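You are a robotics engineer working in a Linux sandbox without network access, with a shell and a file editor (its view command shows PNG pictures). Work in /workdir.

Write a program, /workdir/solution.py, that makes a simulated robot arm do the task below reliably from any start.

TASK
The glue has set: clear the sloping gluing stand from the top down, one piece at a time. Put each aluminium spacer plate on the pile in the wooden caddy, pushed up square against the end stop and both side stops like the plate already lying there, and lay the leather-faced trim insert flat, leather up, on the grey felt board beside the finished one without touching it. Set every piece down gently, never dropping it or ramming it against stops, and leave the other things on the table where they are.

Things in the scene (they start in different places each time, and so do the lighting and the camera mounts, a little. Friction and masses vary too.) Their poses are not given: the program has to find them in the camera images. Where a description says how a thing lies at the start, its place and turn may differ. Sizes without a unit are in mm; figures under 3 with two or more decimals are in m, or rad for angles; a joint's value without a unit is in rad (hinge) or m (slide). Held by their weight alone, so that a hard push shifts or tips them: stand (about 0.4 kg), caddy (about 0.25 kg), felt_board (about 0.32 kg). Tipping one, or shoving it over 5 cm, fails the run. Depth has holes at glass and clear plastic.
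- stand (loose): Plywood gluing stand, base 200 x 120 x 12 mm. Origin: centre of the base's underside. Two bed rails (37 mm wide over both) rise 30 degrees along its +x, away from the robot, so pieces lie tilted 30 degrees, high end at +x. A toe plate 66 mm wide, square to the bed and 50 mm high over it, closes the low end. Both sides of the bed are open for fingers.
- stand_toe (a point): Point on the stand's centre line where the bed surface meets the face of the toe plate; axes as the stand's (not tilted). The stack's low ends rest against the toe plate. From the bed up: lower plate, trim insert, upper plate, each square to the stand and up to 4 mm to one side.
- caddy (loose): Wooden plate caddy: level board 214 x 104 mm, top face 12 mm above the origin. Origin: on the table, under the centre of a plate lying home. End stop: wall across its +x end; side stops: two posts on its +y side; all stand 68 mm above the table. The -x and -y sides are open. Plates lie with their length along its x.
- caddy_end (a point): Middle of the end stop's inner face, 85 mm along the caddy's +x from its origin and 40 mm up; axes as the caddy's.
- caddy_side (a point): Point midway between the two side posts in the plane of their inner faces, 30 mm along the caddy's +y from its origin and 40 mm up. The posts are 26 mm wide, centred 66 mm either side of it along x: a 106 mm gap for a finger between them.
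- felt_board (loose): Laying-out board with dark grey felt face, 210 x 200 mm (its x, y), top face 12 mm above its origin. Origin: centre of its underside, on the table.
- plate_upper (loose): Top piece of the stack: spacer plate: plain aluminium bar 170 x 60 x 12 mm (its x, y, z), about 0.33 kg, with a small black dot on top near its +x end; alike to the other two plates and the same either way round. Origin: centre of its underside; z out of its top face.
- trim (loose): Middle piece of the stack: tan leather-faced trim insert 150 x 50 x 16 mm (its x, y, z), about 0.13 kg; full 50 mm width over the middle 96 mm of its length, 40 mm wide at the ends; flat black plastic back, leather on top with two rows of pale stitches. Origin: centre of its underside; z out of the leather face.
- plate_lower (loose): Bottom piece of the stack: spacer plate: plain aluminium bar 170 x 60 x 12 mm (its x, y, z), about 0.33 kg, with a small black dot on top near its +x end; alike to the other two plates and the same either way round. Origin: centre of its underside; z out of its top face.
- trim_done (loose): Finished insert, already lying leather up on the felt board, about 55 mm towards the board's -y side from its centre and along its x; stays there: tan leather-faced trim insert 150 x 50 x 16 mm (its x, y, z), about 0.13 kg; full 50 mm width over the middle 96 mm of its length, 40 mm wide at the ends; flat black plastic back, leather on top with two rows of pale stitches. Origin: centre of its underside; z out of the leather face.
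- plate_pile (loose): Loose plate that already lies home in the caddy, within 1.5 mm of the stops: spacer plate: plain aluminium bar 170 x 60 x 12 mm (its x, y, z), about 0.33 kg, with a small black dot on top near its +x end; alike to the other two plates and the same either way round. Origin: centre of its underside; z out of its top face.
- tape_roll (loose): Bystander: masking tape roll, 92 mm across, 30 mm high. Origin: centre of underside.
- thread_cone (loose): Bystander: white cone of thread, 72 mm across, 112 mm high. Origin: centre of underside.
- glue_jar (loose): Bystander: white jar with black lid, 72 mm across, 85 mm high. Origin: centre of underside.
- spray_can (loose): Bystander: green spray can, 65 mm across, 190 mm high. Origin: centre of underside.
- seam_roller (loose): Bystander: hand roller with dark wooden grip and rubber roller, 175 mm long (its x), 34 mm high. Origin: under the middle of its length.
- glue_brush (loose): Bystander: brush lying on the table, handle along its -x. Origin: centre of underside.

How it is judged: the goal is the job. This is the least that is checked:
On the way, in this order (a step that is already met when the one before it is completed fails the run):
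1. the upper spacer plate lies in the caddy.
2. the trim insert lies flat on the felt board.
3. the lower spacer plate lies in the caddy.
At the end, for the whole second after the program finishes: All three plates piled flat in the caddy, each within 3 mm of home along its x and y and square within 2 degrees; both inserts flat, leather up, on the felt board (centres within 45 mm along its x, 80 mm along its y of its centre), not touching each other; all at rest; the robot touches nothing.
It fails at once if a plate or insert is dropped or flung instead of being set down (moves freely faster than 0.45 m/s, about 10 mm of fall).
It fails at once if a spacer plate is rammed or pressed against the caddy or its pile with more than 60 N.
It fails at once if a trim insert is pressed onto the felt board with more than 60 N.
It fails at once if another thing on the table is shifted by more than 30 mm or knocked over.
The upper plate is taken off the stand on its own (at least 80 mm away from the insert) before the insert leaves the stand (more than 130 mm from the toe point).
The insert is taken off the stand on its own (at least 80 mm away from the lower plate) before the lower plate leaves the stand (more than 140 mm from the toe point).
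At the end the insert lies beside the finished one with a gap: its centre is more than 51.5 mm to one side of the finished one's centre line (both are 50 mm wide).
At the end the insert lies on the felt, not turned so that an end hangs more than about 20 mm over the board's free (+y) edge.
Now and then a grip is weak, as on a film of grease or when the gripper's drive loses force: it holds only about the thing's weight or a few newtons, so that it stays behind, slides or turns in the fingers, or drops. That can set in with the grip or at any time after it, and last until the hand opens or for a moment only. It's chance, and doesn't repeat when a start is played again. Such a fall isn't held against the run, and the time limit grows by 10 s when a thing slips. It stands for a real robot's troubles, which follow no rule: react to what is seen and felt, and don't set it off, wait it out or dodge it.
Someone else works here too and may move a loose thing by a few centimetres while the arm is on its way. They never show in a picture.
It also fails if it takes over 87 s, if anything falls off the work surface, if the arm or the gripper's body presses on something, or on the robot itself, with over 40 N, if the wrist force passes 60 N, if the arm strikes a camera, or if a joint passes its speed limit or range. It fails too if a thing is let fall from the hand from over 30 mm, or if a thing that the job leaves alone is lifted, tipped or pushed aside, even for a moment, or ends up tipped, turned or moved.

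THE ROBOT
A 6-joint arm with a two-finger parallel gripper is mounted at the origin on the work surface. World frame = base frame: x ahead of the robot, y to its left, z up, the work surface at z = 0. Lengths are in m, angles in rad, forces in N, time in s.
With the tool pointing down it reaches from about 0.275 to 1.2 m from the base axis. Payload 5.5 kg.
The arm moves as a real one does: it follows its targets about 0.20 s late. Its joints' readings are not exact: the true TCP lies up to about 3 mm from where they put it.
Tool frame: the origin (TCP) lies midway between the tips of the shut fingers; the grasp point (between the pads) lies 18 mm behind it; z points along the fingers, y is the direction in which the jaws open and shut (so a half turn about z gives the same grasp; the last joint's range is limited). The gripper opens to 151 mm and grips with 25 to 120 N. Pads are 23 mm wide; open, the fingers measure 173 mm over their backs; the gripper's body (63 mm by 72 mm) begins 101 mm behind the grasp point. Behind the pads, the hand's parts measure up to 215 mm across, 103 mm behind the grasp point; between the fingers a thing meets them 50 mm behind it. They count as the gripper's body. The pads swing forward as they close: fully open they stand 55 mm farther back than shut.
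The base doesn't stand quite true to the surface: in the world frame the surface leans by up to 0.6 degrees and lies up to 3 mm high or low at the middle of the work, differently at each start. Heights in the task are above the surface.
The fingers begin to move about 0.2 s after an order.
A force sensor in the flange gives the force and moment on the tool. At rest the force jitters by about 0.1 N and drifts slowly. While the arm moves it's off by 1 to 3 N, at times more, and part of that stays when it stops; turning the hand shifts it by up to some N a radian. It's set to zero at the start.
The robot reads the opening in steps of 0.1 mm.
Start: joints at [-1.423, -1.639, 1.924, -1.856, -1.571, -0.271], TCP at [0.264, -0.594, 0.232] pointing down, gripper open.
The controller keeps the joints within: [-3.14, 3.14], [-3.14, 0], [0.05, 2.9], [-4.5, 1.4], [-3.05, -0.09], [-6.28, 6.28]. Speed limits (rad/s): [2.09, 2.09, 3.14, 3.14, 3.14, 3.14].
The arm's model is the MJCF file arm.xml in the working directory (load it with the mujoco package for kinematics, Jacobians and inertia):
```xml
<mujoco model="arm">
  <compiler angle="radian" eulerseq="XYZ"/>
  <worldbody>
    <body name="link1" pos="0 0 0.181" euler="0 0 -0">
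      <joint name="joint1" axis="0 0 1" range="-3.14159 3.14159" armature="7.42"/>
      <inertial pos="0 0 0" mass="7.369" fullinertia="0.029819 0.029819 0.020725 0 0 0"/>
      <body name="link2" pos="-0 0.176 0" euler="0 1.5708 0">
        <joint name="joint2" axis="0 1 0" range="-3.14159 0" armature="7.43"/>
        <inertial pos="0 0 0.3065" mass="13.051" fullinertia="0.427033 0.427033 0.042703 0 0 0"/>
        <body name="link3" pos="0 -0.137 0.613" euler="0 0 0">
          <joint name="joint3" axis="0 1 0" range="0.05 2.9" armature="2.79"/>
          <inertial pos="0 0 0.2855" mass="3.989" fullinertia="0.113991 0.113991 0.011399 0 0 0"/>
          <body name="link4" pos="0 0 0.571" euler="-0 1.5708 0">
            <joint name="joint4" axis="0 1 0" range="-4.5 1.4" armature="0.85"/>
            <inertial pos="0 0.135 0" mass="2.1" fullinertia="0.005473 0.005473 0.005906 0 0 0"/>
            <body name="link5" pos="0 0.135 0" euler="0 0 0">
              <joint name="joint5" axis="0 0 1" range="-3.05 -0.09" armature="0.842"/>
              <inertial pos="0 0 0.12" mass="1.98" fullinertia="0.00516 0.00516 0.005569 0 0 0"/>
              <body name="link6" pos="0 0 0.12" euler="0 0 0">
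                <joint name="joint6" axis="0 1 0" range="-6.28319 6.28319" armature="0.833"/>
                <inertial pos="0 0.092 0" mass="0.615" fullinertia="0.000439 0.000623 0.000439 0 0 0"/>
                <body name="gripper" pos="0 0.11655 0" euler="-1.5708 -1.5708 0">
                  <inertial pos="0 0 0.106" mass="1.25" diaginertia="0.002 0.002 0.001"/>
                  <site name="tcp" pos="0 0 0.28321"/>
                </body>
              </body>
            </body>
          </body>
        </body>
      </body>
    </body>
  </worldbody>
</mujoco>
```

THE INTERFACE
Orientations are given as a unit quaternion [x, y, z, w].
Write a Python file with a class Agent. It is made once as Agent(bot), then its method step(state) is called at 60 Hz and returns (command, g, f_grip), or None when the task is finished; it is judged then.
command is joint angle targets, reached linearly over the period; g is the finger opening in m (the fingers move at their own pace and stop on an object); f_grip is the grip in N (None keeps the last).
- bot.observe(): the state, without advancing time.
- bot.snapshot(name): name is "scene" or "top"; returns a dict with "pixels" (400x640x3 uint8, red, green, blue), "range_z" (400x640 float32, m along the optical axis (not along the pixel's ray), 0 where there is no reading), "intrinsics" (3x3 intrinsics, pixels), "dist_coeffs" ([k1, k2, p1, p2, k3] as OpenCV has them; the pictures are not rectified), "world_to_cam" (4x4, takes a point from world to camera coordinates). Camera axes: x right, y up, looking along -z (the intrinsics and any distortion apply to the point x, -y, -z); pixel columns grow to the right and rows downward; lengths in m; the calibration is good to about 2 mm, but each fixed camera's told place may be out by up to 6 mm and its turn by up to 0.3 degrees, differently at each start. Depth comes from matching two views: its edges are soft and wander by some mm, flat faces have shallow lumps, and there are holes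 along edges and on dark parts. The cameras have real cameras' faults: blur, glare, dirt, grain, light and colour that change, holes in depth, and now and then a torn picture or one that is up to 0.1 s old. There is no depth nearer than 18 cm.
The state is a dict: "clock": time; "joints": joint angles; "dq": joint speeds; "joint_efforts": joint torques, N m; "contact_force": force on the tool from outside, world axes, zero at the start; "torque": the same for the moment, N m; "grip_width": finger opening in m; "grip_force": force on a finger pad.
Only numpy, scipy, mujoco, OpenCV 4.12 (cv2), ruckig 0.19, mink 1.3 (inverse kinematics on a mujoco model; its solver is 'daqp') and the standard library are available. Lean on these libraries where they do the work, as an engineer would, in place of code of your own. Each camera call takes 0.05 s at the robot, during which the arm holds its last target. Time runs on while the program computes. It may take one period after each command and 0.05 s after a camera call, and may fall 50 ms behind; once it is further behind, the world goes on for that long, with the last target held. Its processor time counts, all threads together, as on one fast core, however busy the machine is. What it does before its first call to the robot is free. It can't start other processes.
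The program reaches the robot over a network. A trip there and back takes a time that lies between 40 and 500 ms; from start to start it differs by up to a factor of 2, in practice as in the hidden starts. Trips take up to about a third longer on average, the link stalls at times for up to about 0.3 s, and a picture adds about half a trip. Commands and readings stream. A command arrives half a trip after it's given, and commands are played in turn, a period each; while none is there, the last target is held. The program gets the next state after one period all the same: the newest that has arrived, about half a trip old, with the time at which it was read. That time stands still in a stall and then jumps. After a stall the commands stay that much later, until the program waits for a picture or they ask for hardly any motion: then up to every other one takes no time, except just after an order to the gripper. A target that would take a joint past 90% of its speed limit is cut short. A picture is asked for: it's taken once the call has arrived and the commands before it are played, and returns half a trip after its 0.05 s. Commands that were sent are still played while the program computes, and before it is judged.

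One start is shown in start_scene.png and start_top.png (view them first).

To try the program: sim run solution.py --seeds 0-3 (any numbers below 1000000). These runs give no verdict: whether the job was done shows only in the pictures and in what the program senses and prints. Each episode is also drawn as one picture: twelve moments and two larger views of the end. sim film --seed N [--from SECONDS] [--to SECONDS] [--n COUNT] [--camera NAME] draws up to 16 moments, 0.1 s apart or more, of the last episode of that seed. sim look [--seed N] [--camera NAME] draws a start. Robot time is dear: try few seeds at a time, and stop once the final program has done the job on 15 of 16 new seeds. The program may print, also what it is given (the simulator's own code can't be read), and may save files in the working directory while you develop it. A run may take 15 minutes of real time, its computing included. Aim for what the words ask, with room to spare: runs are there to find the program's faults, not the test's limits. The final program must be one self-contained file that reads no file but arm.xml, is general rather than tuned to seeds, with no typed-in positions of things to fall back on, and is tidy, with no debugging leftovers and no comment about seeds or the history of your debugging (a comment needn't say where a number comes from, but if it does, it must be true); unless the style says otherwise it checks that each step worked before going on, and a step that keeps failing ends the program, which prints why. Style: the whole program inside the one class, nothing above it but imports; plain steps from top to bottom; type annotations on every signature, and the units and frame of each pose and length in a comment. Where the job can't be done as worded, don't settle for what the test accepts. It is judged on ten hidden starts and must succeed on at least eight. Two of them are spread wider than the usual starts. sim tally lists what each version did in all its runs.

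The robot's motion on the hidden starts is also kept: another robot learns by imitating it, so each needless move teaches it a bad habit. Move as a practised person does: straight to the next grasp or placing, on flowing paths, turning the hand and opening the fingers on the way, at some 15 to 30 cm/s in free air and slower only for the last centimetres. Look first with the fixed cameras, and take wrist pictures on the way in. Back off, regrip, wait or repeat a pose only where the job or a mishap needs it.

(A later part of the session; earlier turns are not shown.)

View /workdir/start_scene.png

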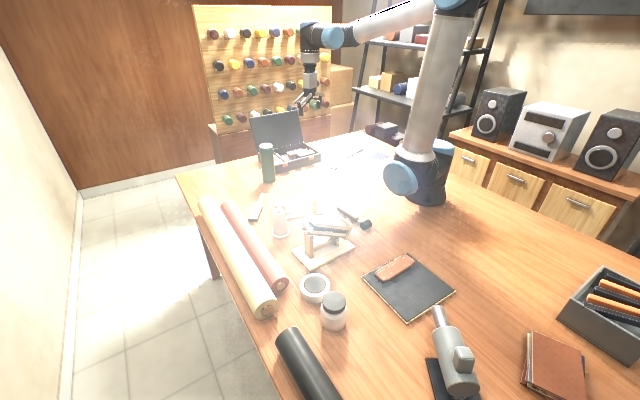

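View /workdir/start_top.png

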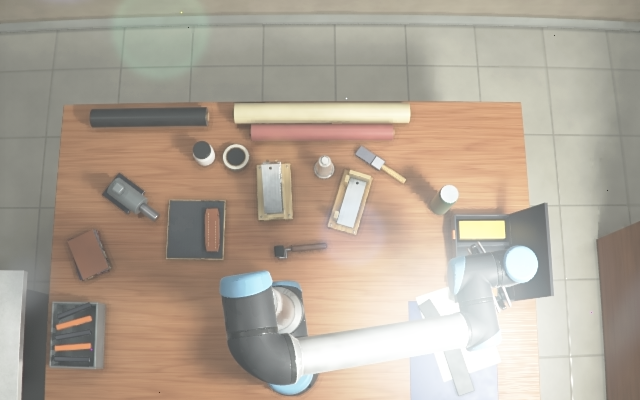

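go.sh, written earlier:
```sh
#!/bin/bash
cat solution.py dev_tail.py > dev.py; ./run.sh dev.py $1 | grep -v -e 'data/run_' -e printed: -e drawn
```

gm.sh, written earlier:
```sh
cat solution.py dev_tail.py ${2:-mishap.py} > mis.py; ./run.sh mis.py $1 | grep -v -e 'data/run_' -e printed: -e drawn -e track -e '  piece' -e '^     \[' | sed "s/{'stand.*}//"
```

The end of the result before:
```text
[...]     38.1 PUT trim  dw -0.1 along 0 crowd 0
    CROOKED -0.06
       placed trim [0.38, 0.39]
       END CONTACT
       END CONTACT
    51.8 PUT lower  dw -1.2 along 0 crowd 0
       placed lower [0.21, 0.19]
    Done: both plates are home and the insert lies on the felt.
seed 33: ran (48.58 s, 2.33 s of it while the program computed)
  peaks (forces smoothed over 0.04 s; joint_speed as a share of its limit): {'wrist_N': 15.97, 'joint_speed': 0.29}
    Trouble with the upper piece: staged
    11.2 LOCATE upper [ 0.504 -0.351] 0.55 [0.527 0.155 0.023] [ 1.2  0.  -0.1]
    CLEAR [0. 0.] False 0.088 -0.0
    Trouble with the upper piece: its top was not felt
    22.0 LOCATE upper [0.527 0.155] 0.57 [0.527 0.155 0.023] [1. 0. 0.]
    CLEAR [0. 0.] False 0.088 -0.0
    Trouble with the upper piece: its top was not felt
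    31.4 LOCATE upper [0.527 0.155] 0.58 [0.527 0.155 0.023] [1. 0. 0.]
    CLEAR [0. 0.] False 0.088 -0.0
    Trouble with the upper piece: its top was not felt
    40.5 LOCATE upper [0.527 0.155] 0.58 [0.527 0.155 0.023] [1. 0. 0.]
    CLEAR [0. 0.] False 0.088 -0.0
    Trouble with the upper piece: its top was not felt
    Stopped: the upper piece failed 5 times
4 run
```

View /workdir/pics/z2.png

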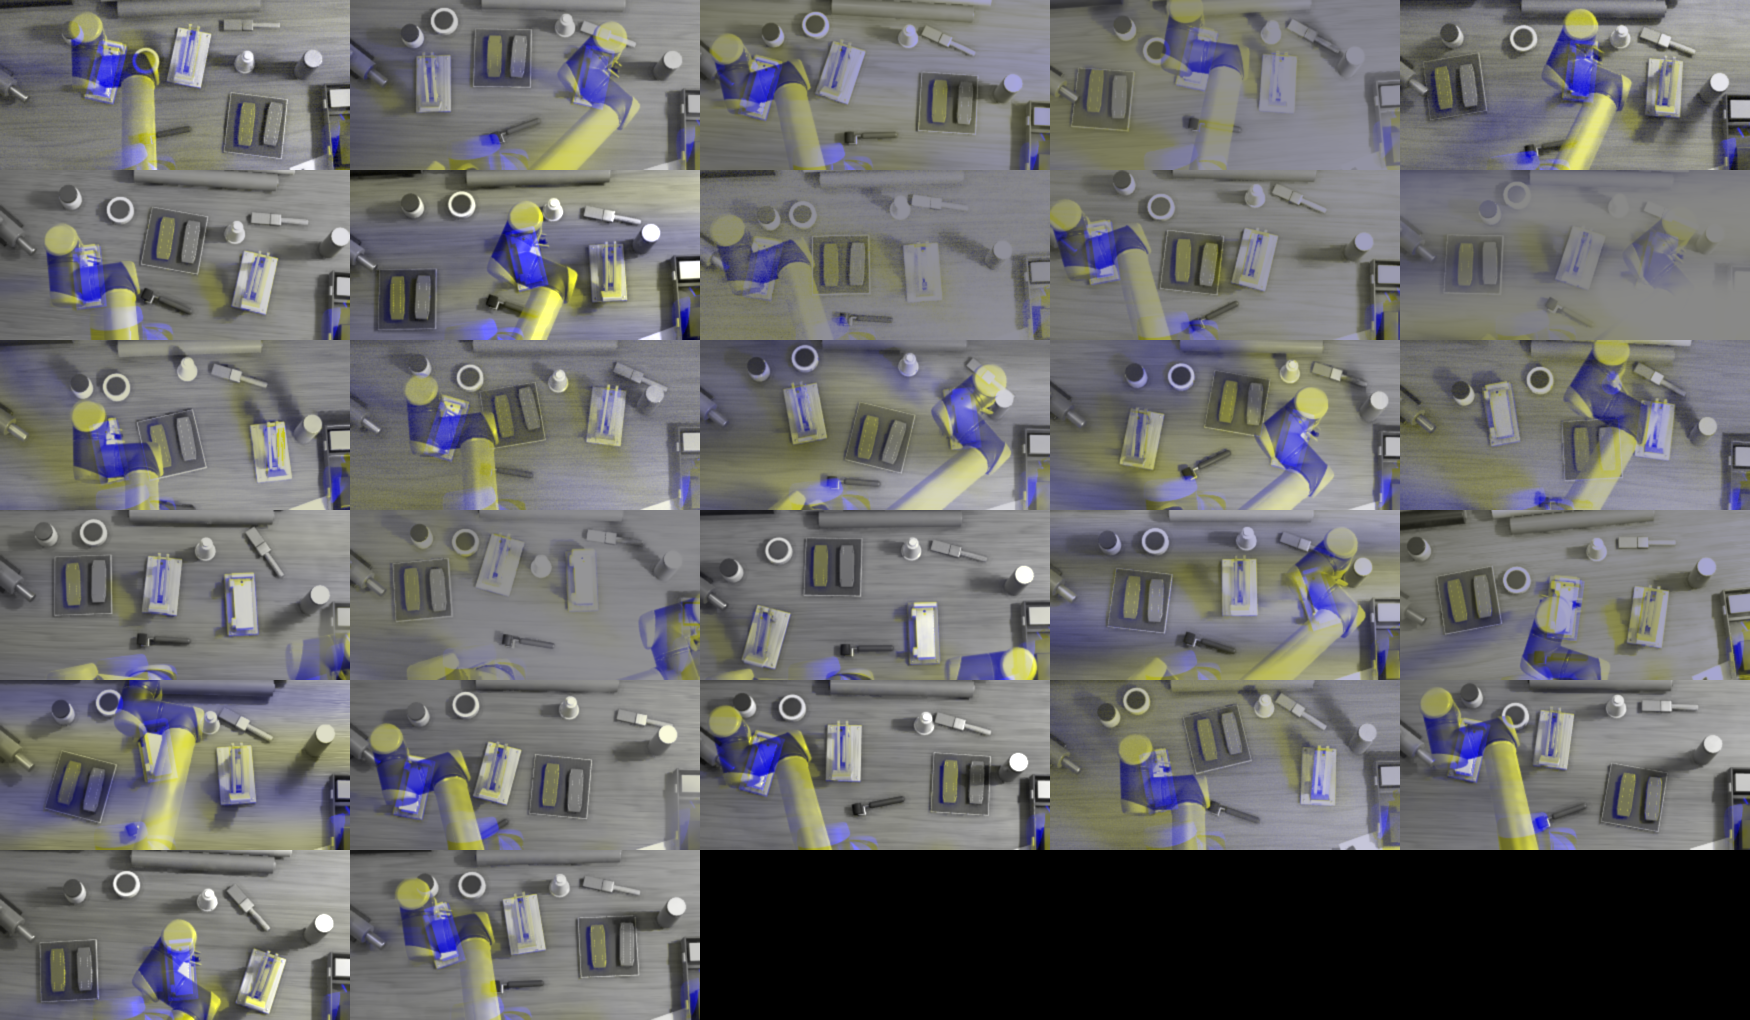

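```bash
cd /workdir && sed -n 1,520p solution.py
```

```bash
cd /workdir && sed -n '520,$p' solution.py
```

```bash
cd /workdir && cat dev_tail.py go.sh gm.sh mishap3.py t6.py fin.py util.py
```

```text
import itertools
from collections.abc import Generator, Iterator, Sequence
from types import SimpleNamespace
from typing import Any

import cv2
import mink
import mujoco
import numpy as np
import ruckig
from scipy.spatial.distance import cdist
from scipy.spatial.transform import Rotation


class Agent:
    """Clears the gluing stand: plates into the caddy, the insert onto the felt.

    Lengths are in m, angles in rad, forces in N, times in s. A pose is a 4x4
    matrix in the world frame unless a comment names another frame. The hand
    frame lies at the TCP, z back along the fingers and y along the jaws' travel,
    so it is parallel to the frame of a piece that is held square.

    Things are found by fitting the edges of prism models to both cameras'
    pictures. The last millimetres, which the cameras cannot give, are felt.
    Steps are generators that yield once a period; a step that did not work
    raises RuntimeError.
    """

    DT = 1 / 60
    GOAL = {"upper": "caddy", "trim": "felt", "lower": "caddy"}  # the stack, from the top down
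    STATIONS = ("stand", "caddy", "felt")
    PLATE = (0.170, 0.060, 0.012)  # m, along the piece's x, y, z
    INSERT = (0.150, 0.050, 0.016)  # m, along the piece's x, y, z
    BOARD = 0.012  # m, top of each station's board above the table
    STOPS = 0.068  # m, top of the caddy's stops above the table
    TIP_GAP = 0.003  # m, fingertips above the underside of a held piece
    WRIST = 0.40  # m along the hand's z, from the TCP to the wrist, about which moments are read
    GRIP = 60.0  # N
    FEELING_OPENING = 0.030  # m, at which both fingertips land on top of a piece
    SPEED = 0.28  # m/s, in free air
    APPROACH = 0.15  # m/s, for the last centimetres
    CREEP = 0.012  # m/s, while feeling for a contact
    LEAD = 0.002  # m, most that the target runs ahead of the arm when feeling down
    HOVER = 0.06  # m along the world's z, from a grasp to where the hand looks and lifts off
    SPARE = 0.028  # m, opening beyond a piece's width on the way down to it
    RELEASE = 0.012  # m, opening beyond a piece's width to let it go
    ROOM = 0.025  # m, wanted between the hand and a bystander
    TRIES = 5  # per piece
    CELL = 0.007  # m, side of a cell of the table maps
    CORNER = np.array([0.10, -0.72])  # m, world x, y of the maps' first cell
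    CELLS = (116, 206)  # along world x, y
    YAWS = np.radians(np.arange(-49, 50, 7))  # tried for each station, about world z
    PIXEL_STEP = 0.5  # px, between samples across an edge
    VISIBLE = 0.14  # least mean edge contrast of a thing that is truly seen
    EDGE_NOISE = 1.4  # px, doubt about where a piece of edge is seen

    def __init__(self, bot: Any) -> None:
        cv2.setNumThreads(1)
        self.bot = bot
        model = mujoco.MjModel.from_xml_path("arm.xml")
        self.arm = mink.Configuration(model)  # at the commanded joints
        self.sensed = mink.Configuration(model)  # at the measured joints
        self.reach = mink.FrameTask("tcp", "site", 1.0, 1.0)
        self.limits = [mink.ConfigurationLimit(model)]
        self.flip = self.frame(roll=np.pi)  # tool frame in the hand frame, and back
        self.build_models()

        self.pose: dict[str, np.ndarray] = {}  # of each thing, as the cameras see it
        self.on: dict[str, str] = {}  # piece -> its station, "hand", "loose" or "lost"
        # Correction of each camera's told pose, acting on world points.
        self.camera_fix = {"top": np.eye(4), "scene": np.eye(4)}
        self.rays: dict[str, np.ndarray] = {}
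        # Touched minus seen position at each station: m, in the frame of a piece there.
        self.touch_offset: dict[str, np.ndarray] = {}
        self.held: str | None = None
        self.hold = np.eye(4)  # pose of the held piece in the hand frame
        self.grip_width = 0.0  # m, as read when the held piece was gripped
        self.last_rest = ("stand", np.eye(4))  # what the held piece lay on, and its pose there
        self.unchecked: str | None = None  # piece that was put down and not yet seen there
        self.robot = np.zeros((0, 4))  # spheres covering the robot in the last pictures
        self.clutter = np.zeros((0, 3))  # m, world points on the bystanders
        self.first_view: SimpleNamespace | None = None  # the top camera's, at the start

        self.state = bot.observe()
        self.arm.update(self.state["joints"])
        self.target = self.hand_pose(self.arm)
        self.opening = float(self.state["grip_width"])
        self.steps = self.work()

    def step(self, state: dict) -> tuple[np.ndarray, float, float] | None:
        self.state = state
        try:
            next(self.steps)
        except StopIteration:
            return None
        except RuntimeError as reason:
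            print(f"Stopped: {reason}")
            return None
        self.reach.set_target(mink.SE3.from_matrix(self.target @ self.flip))
        for _ in range(2):
            speed = mink.solve_ik(self.arm, [self.reach], self.DT, "daqp", 1e-6, limits=self.limits)
            self.arm.integrate_inplace(speed, self.DT)
        return self.arm.q, self.opening, self.GRIP

    # ------------------------------------------------------------------ the job

    def work(self) -> Iterator[None]:
        """Takes the topmost piece that is not yet in its place one step further, until all are."""
        self.survey()
        failures, retry = dict.fromkeys(self.GOAL, 0), False
        while True:
            name = next((name for name, goal in self.GOAL.items() if self.on[name] != goal), None)
            try:
                if name is None:
                    yield from self.move([self.raised(self.target, 0.10)])
                    self.check_placed(self.look())
                    print("Done: both plates are home and the insert lies on the felt.")
                    return
                if self.on[name] == "stand":
                    yield from self.pick_from_stand(name)
                elif self.on[name] == "hand":
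                    yield from self.place(name, retry)
                elif self.on[name] == "lost":
                    yield from self.find(name)
                else:
                    yield from self.pick_fallen(name)
                retry = False
            except RuntimeError as trouble:
                name = name or "lower"
                print(f"Trouble with the {name} piece: {trouble}")
                failures[name] += 1
                if failures[name] >= self.TRIES:
                    raise RuntimeError(f"the {name} piece failed {self.TRIES} times") from trouble
                retry = self.held is not None
                if self.on[name] == "loose":
                    self.on[name] = "lost"
                if not self.held:
                    yield from self.open_to(self.size(name)[1] + 0.016, self.size(name)[1] + 0.008)

    def pick_from_stand(self, name: str) -> Iterator[None]:
        wide = self.choose_grip(name)  # m, opening
        must_feel = "stand" not in self.touch_offset

        # Go to just above the piece and see where it lies by now.
        hover = self.raised(self.grasp_pose(name), self.HOVER)
        yield from self.travel(hover, self.FEELING_OPENING if must_feel else wide)
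        views = self.look()
        self.check_placed(views)
        self.track(views, "stand")
        self.track_piece(views, name)
        free = self.wrench()[2]  # N, upward, with nothing touched

        # The first time, feel how high the stack lies: the pieces are too thin to grip by sight alone.
        if must_feel:
            rise = yield from self.feel_top(name)
            self.touch_offset["stand"] = np.array([0.0, 0.0, rise])
            yield from self.open_to(wide, self.size(name)[1] + 0.010)
        yield from self.move([self.grasp_pose(name)], self.APPROACH, free)
        yield from self.close_on(name, free)

    def pick_fallen(self, name: str) -> Iterator[None]:
        wide = self.choose_grip(name)  # m, opening
        shift = self.way_clear(name, wide)  # m, world x, y
        yield from self.travel(self.raised(self.grasp_pose(name), self.HOVER), self.FEELING_OPENING)
        free = (yield from self.settle())[2]
        rise = yield from self.feel_top(name)
        self.pose[name] = self.pose[name] @ self.frame(z=rise)

        # If it lies hard against something, draw it away under the fingertips.
        if shift.any():
            wide = self.size(name)[1] + self.SPARE
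            for step in np.diff(np.linspace(0, shift, int(np.linalg.norm(shift) / (0.025 * self.DT))), axis=0):
                ease = np.clip((self.wrench()[2] - free - 9.0) * 2e-6, -3e-5, 3e-5)  # m a period, to press with 9 N
                self.target = self.frame(*step, ease) @ self.target
                yield
            self.pose[name] = self.frame(*shift) @ self.pose[name]
            self.target = self.raised(self.target, 0.002)
        yield from self.open_to(wide, wide - 0.004)

        # What lies beside it is not known for sure, so the fingers feel their way down.
        grasp = self.grasp_pose(name)
        yield from self.move([self.raised(grasp, self.target[2, 3] - grasp[2, 3])])
        if (yield from self.feel_down(free + 6.0, self.target[2, 3] - grasp[2, 3])):
            raise RuntimeError("there is no room for a finger beside it")
        yield from self.close_on(name, free)

    def place(self, name: str, retry: bool) -> Iterator[None]:
        station = self.GOAL[name]
        if retry:
            self.touch_offset.pop(station, None)
        # m, kept from the stops on the way down; less once they have been felt.
        gap = 0.0 if station == "felt" else 0.007 if station in self.touch_offset else 0.013

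        # Carry it to just above its place; see whether that has moved and how the piece is held.
        yield from self.travel(self.above_home(name, gap), self.opening)
        views = self.look()
        self.check_grip()
        self.track_held(views)
        if self.track(views, station) < self.VISIBLE:  # the arm hides it from one camera, glare from the other
            yield from self.step_aside(self.pose[station])
            self.track(self.look(), station)
            yield from self.travel(self.above_home(name, gap), self.opening)
            yield from self.settle()
        hanging = self.wrench()[2]  # N, upward, with the piece hanging free

        # Come down beside the stops. A piece that has slid in the fingers hangs lower, and maybe askew.
        home = self.home(name)
        clearance = 0.018 if self.has_slid() else 0.011  # m, along the piece's z
        start = home @ self.frame(-gap, -gap, clearance) @ np.linalg.inv(self.hold)
        yield from self.move([self.above_home(name, gap), start], self.APPROACH, hanging)
        rest = yield from self.settle()

        # Push a plate over against the stops, clear of the pile; a doubtful one is first pressed level on it.
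        found = np.zeros(3)  # m, where home was felt, in the frame of the expected home
        if station == "caddy":
            if self.has_slid() or retry or rest[2] - hanging > 2.0:
                yield from self.set_down(rest)
                yield from self.move([self.raised(self.target, 0.007)])
                rest = yield from self.settle()
            found[:2] = (yield from self.feel_stops(home, rest, gap + (0.035 if retry else 0.016))) - gap
        yield from self.set_down(rest)
        if not self.has_slid():
            found[2] = (np.linalg.inv(home) @ self.target @ self.hold)[2, 3]

        expected = self.touch_offset.get(station, np.zeros(3))
        self.touch_offset[station] = expected + found
        self.pose[name] = home @ self.frame(*-expected)
        self.on[name], self.unchecked, self.held = station, name, None
        yield from self.open_to(self.size(name)[1] + self.RELEASE, self.size(name)[1] + 0.007)

    def find(self, name: str) -> Iterator[None]:
        """Looks for a piece that has fallen."""
        spot = self.pose.pop(name)
        yield from self.step_aside(spot)
        views = self.look()
        for station in self.STATIONS:
            self.track(views, station)
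        score, pose = self.locate(views, name, spot[:2, 3])
        if score < self.VISIBLE:
            self.pose[name] = spot
            raise RuntimeError("it cannot be found")
        if pose[:3, 0] @ self.target[:3, 0] < 0:
            pose = pose @ self.frame(yaw=np.pi)
        self.pose[name] = pose
        if name == "trim" and self.redness(views[0], "trim") < 0.4 * self.redness(views[0], "done"):
            raise RuntimeError("it lies leather down")
        # An insert that fell neatly into its place can stay.
        off = np.linalg.inv(self.home(name)) @ pose  # in the frame of the piece at home
        neat = name == "trim" and (abs(off[:3, 3]) < [0.012, 0.012, 0.007]).all() and abs(off[0, 0]) > np.cos(0.1)
        self.on[name] = "felt" if neat and off[2, 2] > np.cos(0.04) else "loose"

    def close_on(self, name: str, free: float) -> Iterator[None]:
        """Closes at 60 mm/s, so as not to kick the piece, and checks the grip; `free` (N) as for `move`."""
        width = self.size(name)[1]
        for _ in range(int(1.6 / self.DT)):
            self.opening = max(self.opening - 0.06 * self.DT, width - 0.018)
            yield
            if self.state["grip_width"] > width + 0.004:
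                self.check_free(free)
            if self.state["grip_force"] > 0.97 * self.GRIP:
                break
        self.opening = width - 0.018
        if abs(self.state["grip_width"] - width) > 0.007:
            self.on[name] = "lost"
            raise RuntimeError("it is not between the fingers")
        if self.state["grip_force"] < 0.5 * self.GRIP:
            raise RuntimeError("the grip is weak")
        self.last_rest = (self.on[name], self.pose[name])
        self.held, self.on[name], self.grip_width = name, "hand", self.state["grip_width"]

    def choose_grip(self, name: str) -> float:
        """Sets where along the piece to hold it, so that the hand has room; returns the opening (m)."""
        width = self.size(name)[1]
        choices = []
        for along in (0.0, -0.012, 0.012, -0.022, 0.022):  # m, along the piece's x
            self.hold = self.frame(-along, 0, self.pad_retreat(width) - self.TIP_GAP)
            cost = 0.2 * abs(along)
            if self.GOAL[name] == "caddy":
                placing = self.home(name) @ self.frame(y=-0.004) @ np.linalg.inv(self.hold)
                cost += self.crowding(placing, width + self.RELEASE)
            for spare in (self.SPARE, 0.020, 0.014):  # m
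                crowding = self.crowding(self.grasp_pose(name), width + spare)
                blocked = self.on[name] == "loose" and self.fingers_blocked(name, self.grasp_pose(name), width + spare)
                choices.append((cost + crowding + blocked - 0.45 * spare, along, spare))
        _, along, spare = min(choices)
        self.hold = self.frame(-along, 0, self.pad_retreat(width) - self.TIP_GAP)
        return width + spare

    def fingers_blocked(self, name: str, hand: np.ndarray, opening: float) -> bool:
        """Whether the fingers, about to grip a piece, would meet a station or another piece."""
        outline = self.hand_outline(opening + 0.008)
        outline[:, 2] -= self.pad_retreat(opening + 0.008) - self.pad_retreat(self.size(name)[1])  # closing lowers them
        points = self.apply(hand, outline)
        return bool((self.surface(self.others(name), points) > points[:, 2]).any())

    def way_clear(self, name: str, opening: float) -> np.ndarray:
        """Shortest slide (m, world x, y) that makes room to grip a fallen piece; zero if none is needed or helps."""
        length, width, _ = self.size(name)
        if self.fingers_blocked(name, self.grasp_pose(name), opening):
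            rim = itertools.product(np.linspace(-0.45, 0.45, 9) * length, (-0.45 * width, 0.45 * width), [0.005])
            underside = np.array(list(rim))  # m, piece frame
            for distance, turn in itertools.product((0.02, 0.035, 0.05), np.radians([90, -90, 135, -135, 45, -45])):
                angle = self.heading(self.pose[name]) + turn
                shift = self.frame(distance * np.cos(angle), distance * np.sin(angle))
                points, hand = self.apply(shift @ self.pose[name], underside), shift @ self.grasp_pose(name)
                if (self.surface(self.others(name), points) > points[:, 2]).any():
                    continue
                if cdist(points[:, :2], self.clutter[:, :2]).min(initial=1.0) < 0.008:
                    continue
                if not self.fingers_blocked(name, hand, width + self.SPARE):
                    return shift[:2, 3]
        return np.zeros(2)

    def others(self, name: str) -> dict[str, np.ndarray]:
        return {other: pose for other, pose in self.pose.items() if other != name}

    def hand_outline(self, opening: float) -> np.ndarray:
        """Points (m, hand frame) up the outsides of both fingers, to the knuckles and the body."""
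        profile = np.array([(0.002, 0.0), (0.012, 0.0), (0.014, 0.03), (0.025, 0.05), (0.032, 0.066), (0.024, 0.09)])
        profile = [*(profile + [opening / 2, self.pad_retreat(opening)]), (0.055, 0.13)]
        return np.array([(x, side * y, z) for y, z in profile for x in (-0.014, 0, 0.014) for side in (-1, 1)])

    def crowding(self, hand: np.ndarray, opening: float) -> float:
        """How much room (m) beside the bystanders the hand lacks, coming straight down to this pose."""
        outline = self.apply(hand, self.hand_outline(opening))
        near = self.clutter[np.linalg.norm(self.clutter[:, :2] - hand[:2, 3], axis=1) < 0.16]
        distance = cdist(outline[:, :2], near[:, :2])[outline[:, 2:] < near[:, 2] + 0.01]
        return self.ROOM - float(distance.min(initial=self.ROOM))

    def grasp_pose(self, name: str) -> np.ndarray:
        """Pose of the hand that grips the piece where it lies."""
        offset = self.touch_offset.get(self.on[name], np.zeros(3))
        return self.pose[name] @ self.frame(*offset) @ np.linalg.inv(self.hold)

    def home(self, name: str) -> np.ndarray:
        """Pose at which the piece belongs."""
        station = self.GOAL[name]
        base = self.pose[station] @ self.frame(*self.touch_offset.get(station, np.zeros(3)))
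        if station == "caddy":
            below = sum(place == "caddy" for piece, place in self.on.items() if piece != name)
            return base @ self.frame(z=self.BOARD + below * self.PLATE[2])
        # Abreast of the finished insert, unless a bystander reaches over the felt there.
        done = (np.linalg.inv(self.pose["felt"]) @ self.pose["done"])[1, 3]  # m, along the felt's y
        choices = []
        for x in np.linspace(-0.026, 0.026, 5):  # m, felt frame
            for apart in (0.088, 0.081, 0.075):  # m, between the inserts' centre lines
                pose = base @ self.frame(x, min(done + apart, 0.06), self.BOARD)
                crowding = self.crowding(pose @ np.linalg.inv(self.hold), self.INSERT[1] + self.RELEASE)
                choices.append((crowding + 0.1 * abs(x) - 0.3 * apart, pose))
        return min(choices, key=lambda choice: choice[0])[1]

    def above_home(self, name: str, gap: float) -> np.ndarray:
        """Hand pose with the piece higher than the stops, and `gap` (m) short of them."""
        pose = self.home(name) @ self.frame(-gap, -gap)
        pose[2, 3] = self.pose[self.GOAL[name]][2, 3] + self.STOPS + 0.022
        return pose @ np.linalg.inv(self.hold)

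    def size(self, name: str) -> tuple[float, float, float]:
        """Length, width and thickness (m) of a piece."""
        return self.INSERT if name == "trim" else self.PLATE

    @staticmethod
    def pad_retreat(opening: float) -> float:
        """How far (m) the fingertips stand behind the TCP: they swing on 80 mm links."""
        return 0.08 - float(np.sqrt(0.08**2 - (opening / 2) ** 2))

    # ------------------------------------------------------------------ feeling

    def wrench(self) -> np.ndarray:
        """Force (N) and moment (N m, about the wrist) on the hand, world axes."""
        return np.r_[self.state["contact_force"], self.state["torque"]]

    def check_grip(self) -> None:
        """Notices that the held piece is gone, and notes where to look for it."""
        name = self.held
        if name is None or self.state["grip_width"] > self.size(name)[1] - 0.009:
            return
        support, rest = self.last_rest
        spot = self.hand_pose() @ self.hold
        carried = (spot - rest)[:3, 3]  # m, world axes
        stayed = support == "stand" and np.hypot(*carried[:2]) < 0.012 and carried[2] < 0.05
        self.on[name], self.pose[name] = ("stand", rest) if stayed else ("lost", spot)
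        self.held = None
        raise RuntimeError("it slipped out of the fingers")

    def has_slid(self) -> bool:
        """Whether the held piece has shifted: the pads then cover less of it and close further."""
        return abs(self.state["grip_width"] - self.grip_width) > 0.0005

    def settle(self) -> Generator[None, None, np.ndarray]:
        """Lets the arm catch up with its target; returns the wrench at rest."""
        readings = []
        for _ in range(int(1.0 / self.DT)):
            if np.linalg.norm(self.hand_pose()[:3, 3] - self.target[:3, 3]) < 0.0012:
                readings.append(self.wrench())
            if len(readings) >= 4:
                return np.mean(readings, axis=0)
            yield
        raise RuntimeError("the arm is held back by something")

    def check_free(self, free: float) -> None:
        """Backs off if the upward force has risen far above `free` (N)."""
        if self.wrench()[2] - free > 15.0:
            self.target = self.raised(self.hand_pose(), 0.004)
            raise RuntimeError("something is in the way")

    def feel_down(self, force: float, distance: float) -> Generator[None, None, bool]:
        """Lowers the hand by `distance` (m), or until the upward force passes `force` (N); says if it did.

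        The target's short lead over the arm bounds the force even when the link stalls.
        """
        lowest = self.target[2, 3] - distance  # m, world z
        for _ in range(int(10.0 / self.DT)):
            self.check_grip()
            z = self.hand_pose()[2, 3]
            if self.wrench()[2] > force:
                self.target = self.raised(self.target, z - self.target[2, 3])
                return True
            if z < lowest + 0.0006:
                return False
            ahead = max(self.target[2, 3] - self.CREEP * self.DT, z - self.LEAD, lowest)
            self.target = self.raised(self.target, min(ahead - self.target[2, 3], 0.0))
            yield
        raise RuntimeError("the arm does not go down")

    def set_down(self, rest: np.ndarray) -> Iterator[None]:
        """Lowers the held piece until it lies flat; `rest` is the wrench while it hangs free."""
        # Rubbing on the stops carries a few newtons too, so it takes 7 N to count as down.
        if not (yield from self.feel_down(rest[2] + 7.0, 0.035)):
            raise RuntimeError("nothing was felt below it")
        force, moment = (self.wrench() - rest).reshape(2, 3) @ self.target[:3, :3]  # hand frame
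        support = -(moment[1] + self.WRIST * force[0]) / force[2] - self.hold[0, 3]  # m, along the piece's x
        if abs(support) > 0.05:  # only one end is down: going on turns it flat between the pads
            yield from self.feel_down(rest[2] + 18.0, 0.015)

    def feel_top(self, name: str) -> Generator[None, None, float]:
        """Touches a piece with the fingertips; returns how much (m) higher along its z it lies than seen."""
        _, width, thickness = self.size(name)
        depth = thickness - self.TIP_GAP + self.pad_retreat(width) - self.pad_retreat(self.FEELING_OPENING)
        top = self.grasp_pose(name) @ self.frame(z=depth)  # hand pose with the fingertips on the top face
        yield from self.move([self.raised(top, 0.010)], self.APPROACH, self.wrench()[2])
        rest = yield from self.settle()
        if not (yield from self.feel_down(rest[2] + 2.5, 0.022)):
            raise RuntimeError("its top was not felt")
        return float((np.linalg.inv(top) @ self.target)[2, 3])

    def feel_stops(self, home: np.ndarray, rest: np.ndarray, distance: float) -> Generator[None, None, np.ndarray]:
        """Slides the held plate along the caddy's x and y until the end stop and both posts are felt.

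        Returns how far (m) along each axis it had gone by then.
        """
        axes = home[:3, :2]
        start, origin = self.target.copy(), self.hand_pose()[:3, 3]
        sent, touched, first_post = np.zeros(2), np.full(2, np.nan), np.inf  # m, along the caddy's x and y
        readings = [rest] * 4
        while np.isnan(touched).any():
            self.check_grip()
            gone = (self.hand_pose()[:3, 3] - origin) @ axes
            # The moment over the hand's length tells a sideways force far better than the force reading.
            readings = [*readings[-4:], self.wrench()]
            moment = (np.median(readings, axis=0) - rest)[3:] @ home[:3, :3]  # N m, caddy axes
            push = np.array([moment[1], -moment[0]]) / self.WRIST  # N, caddy axes
            reached = np.isnan(touched) & (push > 0.38) & (push > 0.9 * push[::-1])  # more than mere rubbing
            if reached[1]:
                # One post alone twists the hand; going on turns the light caddy square to the plate.
                first_post = min(first_post, gone[1])
                off_centre = moment[2] / push[1] + self.hold[0, 3]  # m, along the plate's x
                reached[1] = abs(off_centre) < 0.042 or gone[1] > first_post + 0.007
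            touched[reached] = gone[reached]
            sent[reached] = np.minimum(sent, gone + 0.0012)[reached]
            going = np.isnan(touched)
            if (gone[going] > distance).any():
                raise RuntimeError("a stop of the caddy was not felt")
            sent[going] = np.maximum(sent, np.minimum(sent + self.CREEP * self.DT, gone + 0.0032))[going]
            self.target = self.frame(*(axes @ sent)) @ start
            yield
        return touched

    def open_to(self, opening: float, enough: float) -> Iterator[None]:
        """Orders an opening (m) and waits until the fingers have passed `enough` (m)."""
        self.opening = opening
        for _ in range(int(2.0 / self.DT)):
            if self.state["grip_width"] > enough:
                return
            yield
        raise RuntimeError("the fingers did not open")

    # ------------------------------------------------------------------- moving

    def hand_pose(self, arm: mink.Configuration | None = None) -> np.ndarray:
        """Pose of the hand at the given joints, by default the measured ones."""
        if arm is None:
            arm = self.sensed
            arm.update(self.state["joints"])
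        return arm.get_transform_frame_to_world("tcp", "site").as_matrix() @ self.flip

    def path(self, goals: Sequence[np.ndarray], speed: float) -> np.ndarray:
        """Hand poses, one a period, along straight legs that overlap to round the corners."""
        legs, begin, end = [], 0.0, 0.0
        for a, b in zip([self.target, *goals], goals):
            shift = b[:3, 3] - a[:3, 3]
            turn = Rotation.from_matrix(b[:3, :3] @ a[:3, :3].T).as_rotvec()
            length = max(np.linalg.norm(shift), 0.25 * np.linalg.norm(turn), 1e-5)
            wish, profile = ruckig.InputParameter(1), ruckig.Trajectory(1)
            wish.target_position = [length]
            wish.max_velocity, wish.max_acceleration, wish.max_jerk = [speed], [0.8], [6.0]
            ruckig.Ruckig(1).calculate(wish, profile)
            begin = max(begin, end - min(0.48, 0.58 * (end - begin), profile.duration))
            end = begin + profile.duration
            legs.append((begin, profile, shift / length, turn / length))
        times = np.arange(self.DT, end + self.DT, self.DT)
        poses = np.tile(self.target, (len(times), 1, 1))
        for begin, profile, shift, turn in legs:
            gone = np.array([profile.at_time(t)[0] for t in np.clip(times - begin, 0, profile.duration)])
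            poses[:, :3, 3] += gone * shift
            poses[:, :3, :3] = Rotation.from_rotvec(gone * turn).as_matrix() @ poses[:, :3, :3]
        return poses

    def move(self, goals: Sequence[np.ndarray], speed: float = SPEED, free: float = np.inf) -> Iterator[None]:
        """Moves through the goals; `free` (N) is the upward force to expect with nothing in the way."""
```

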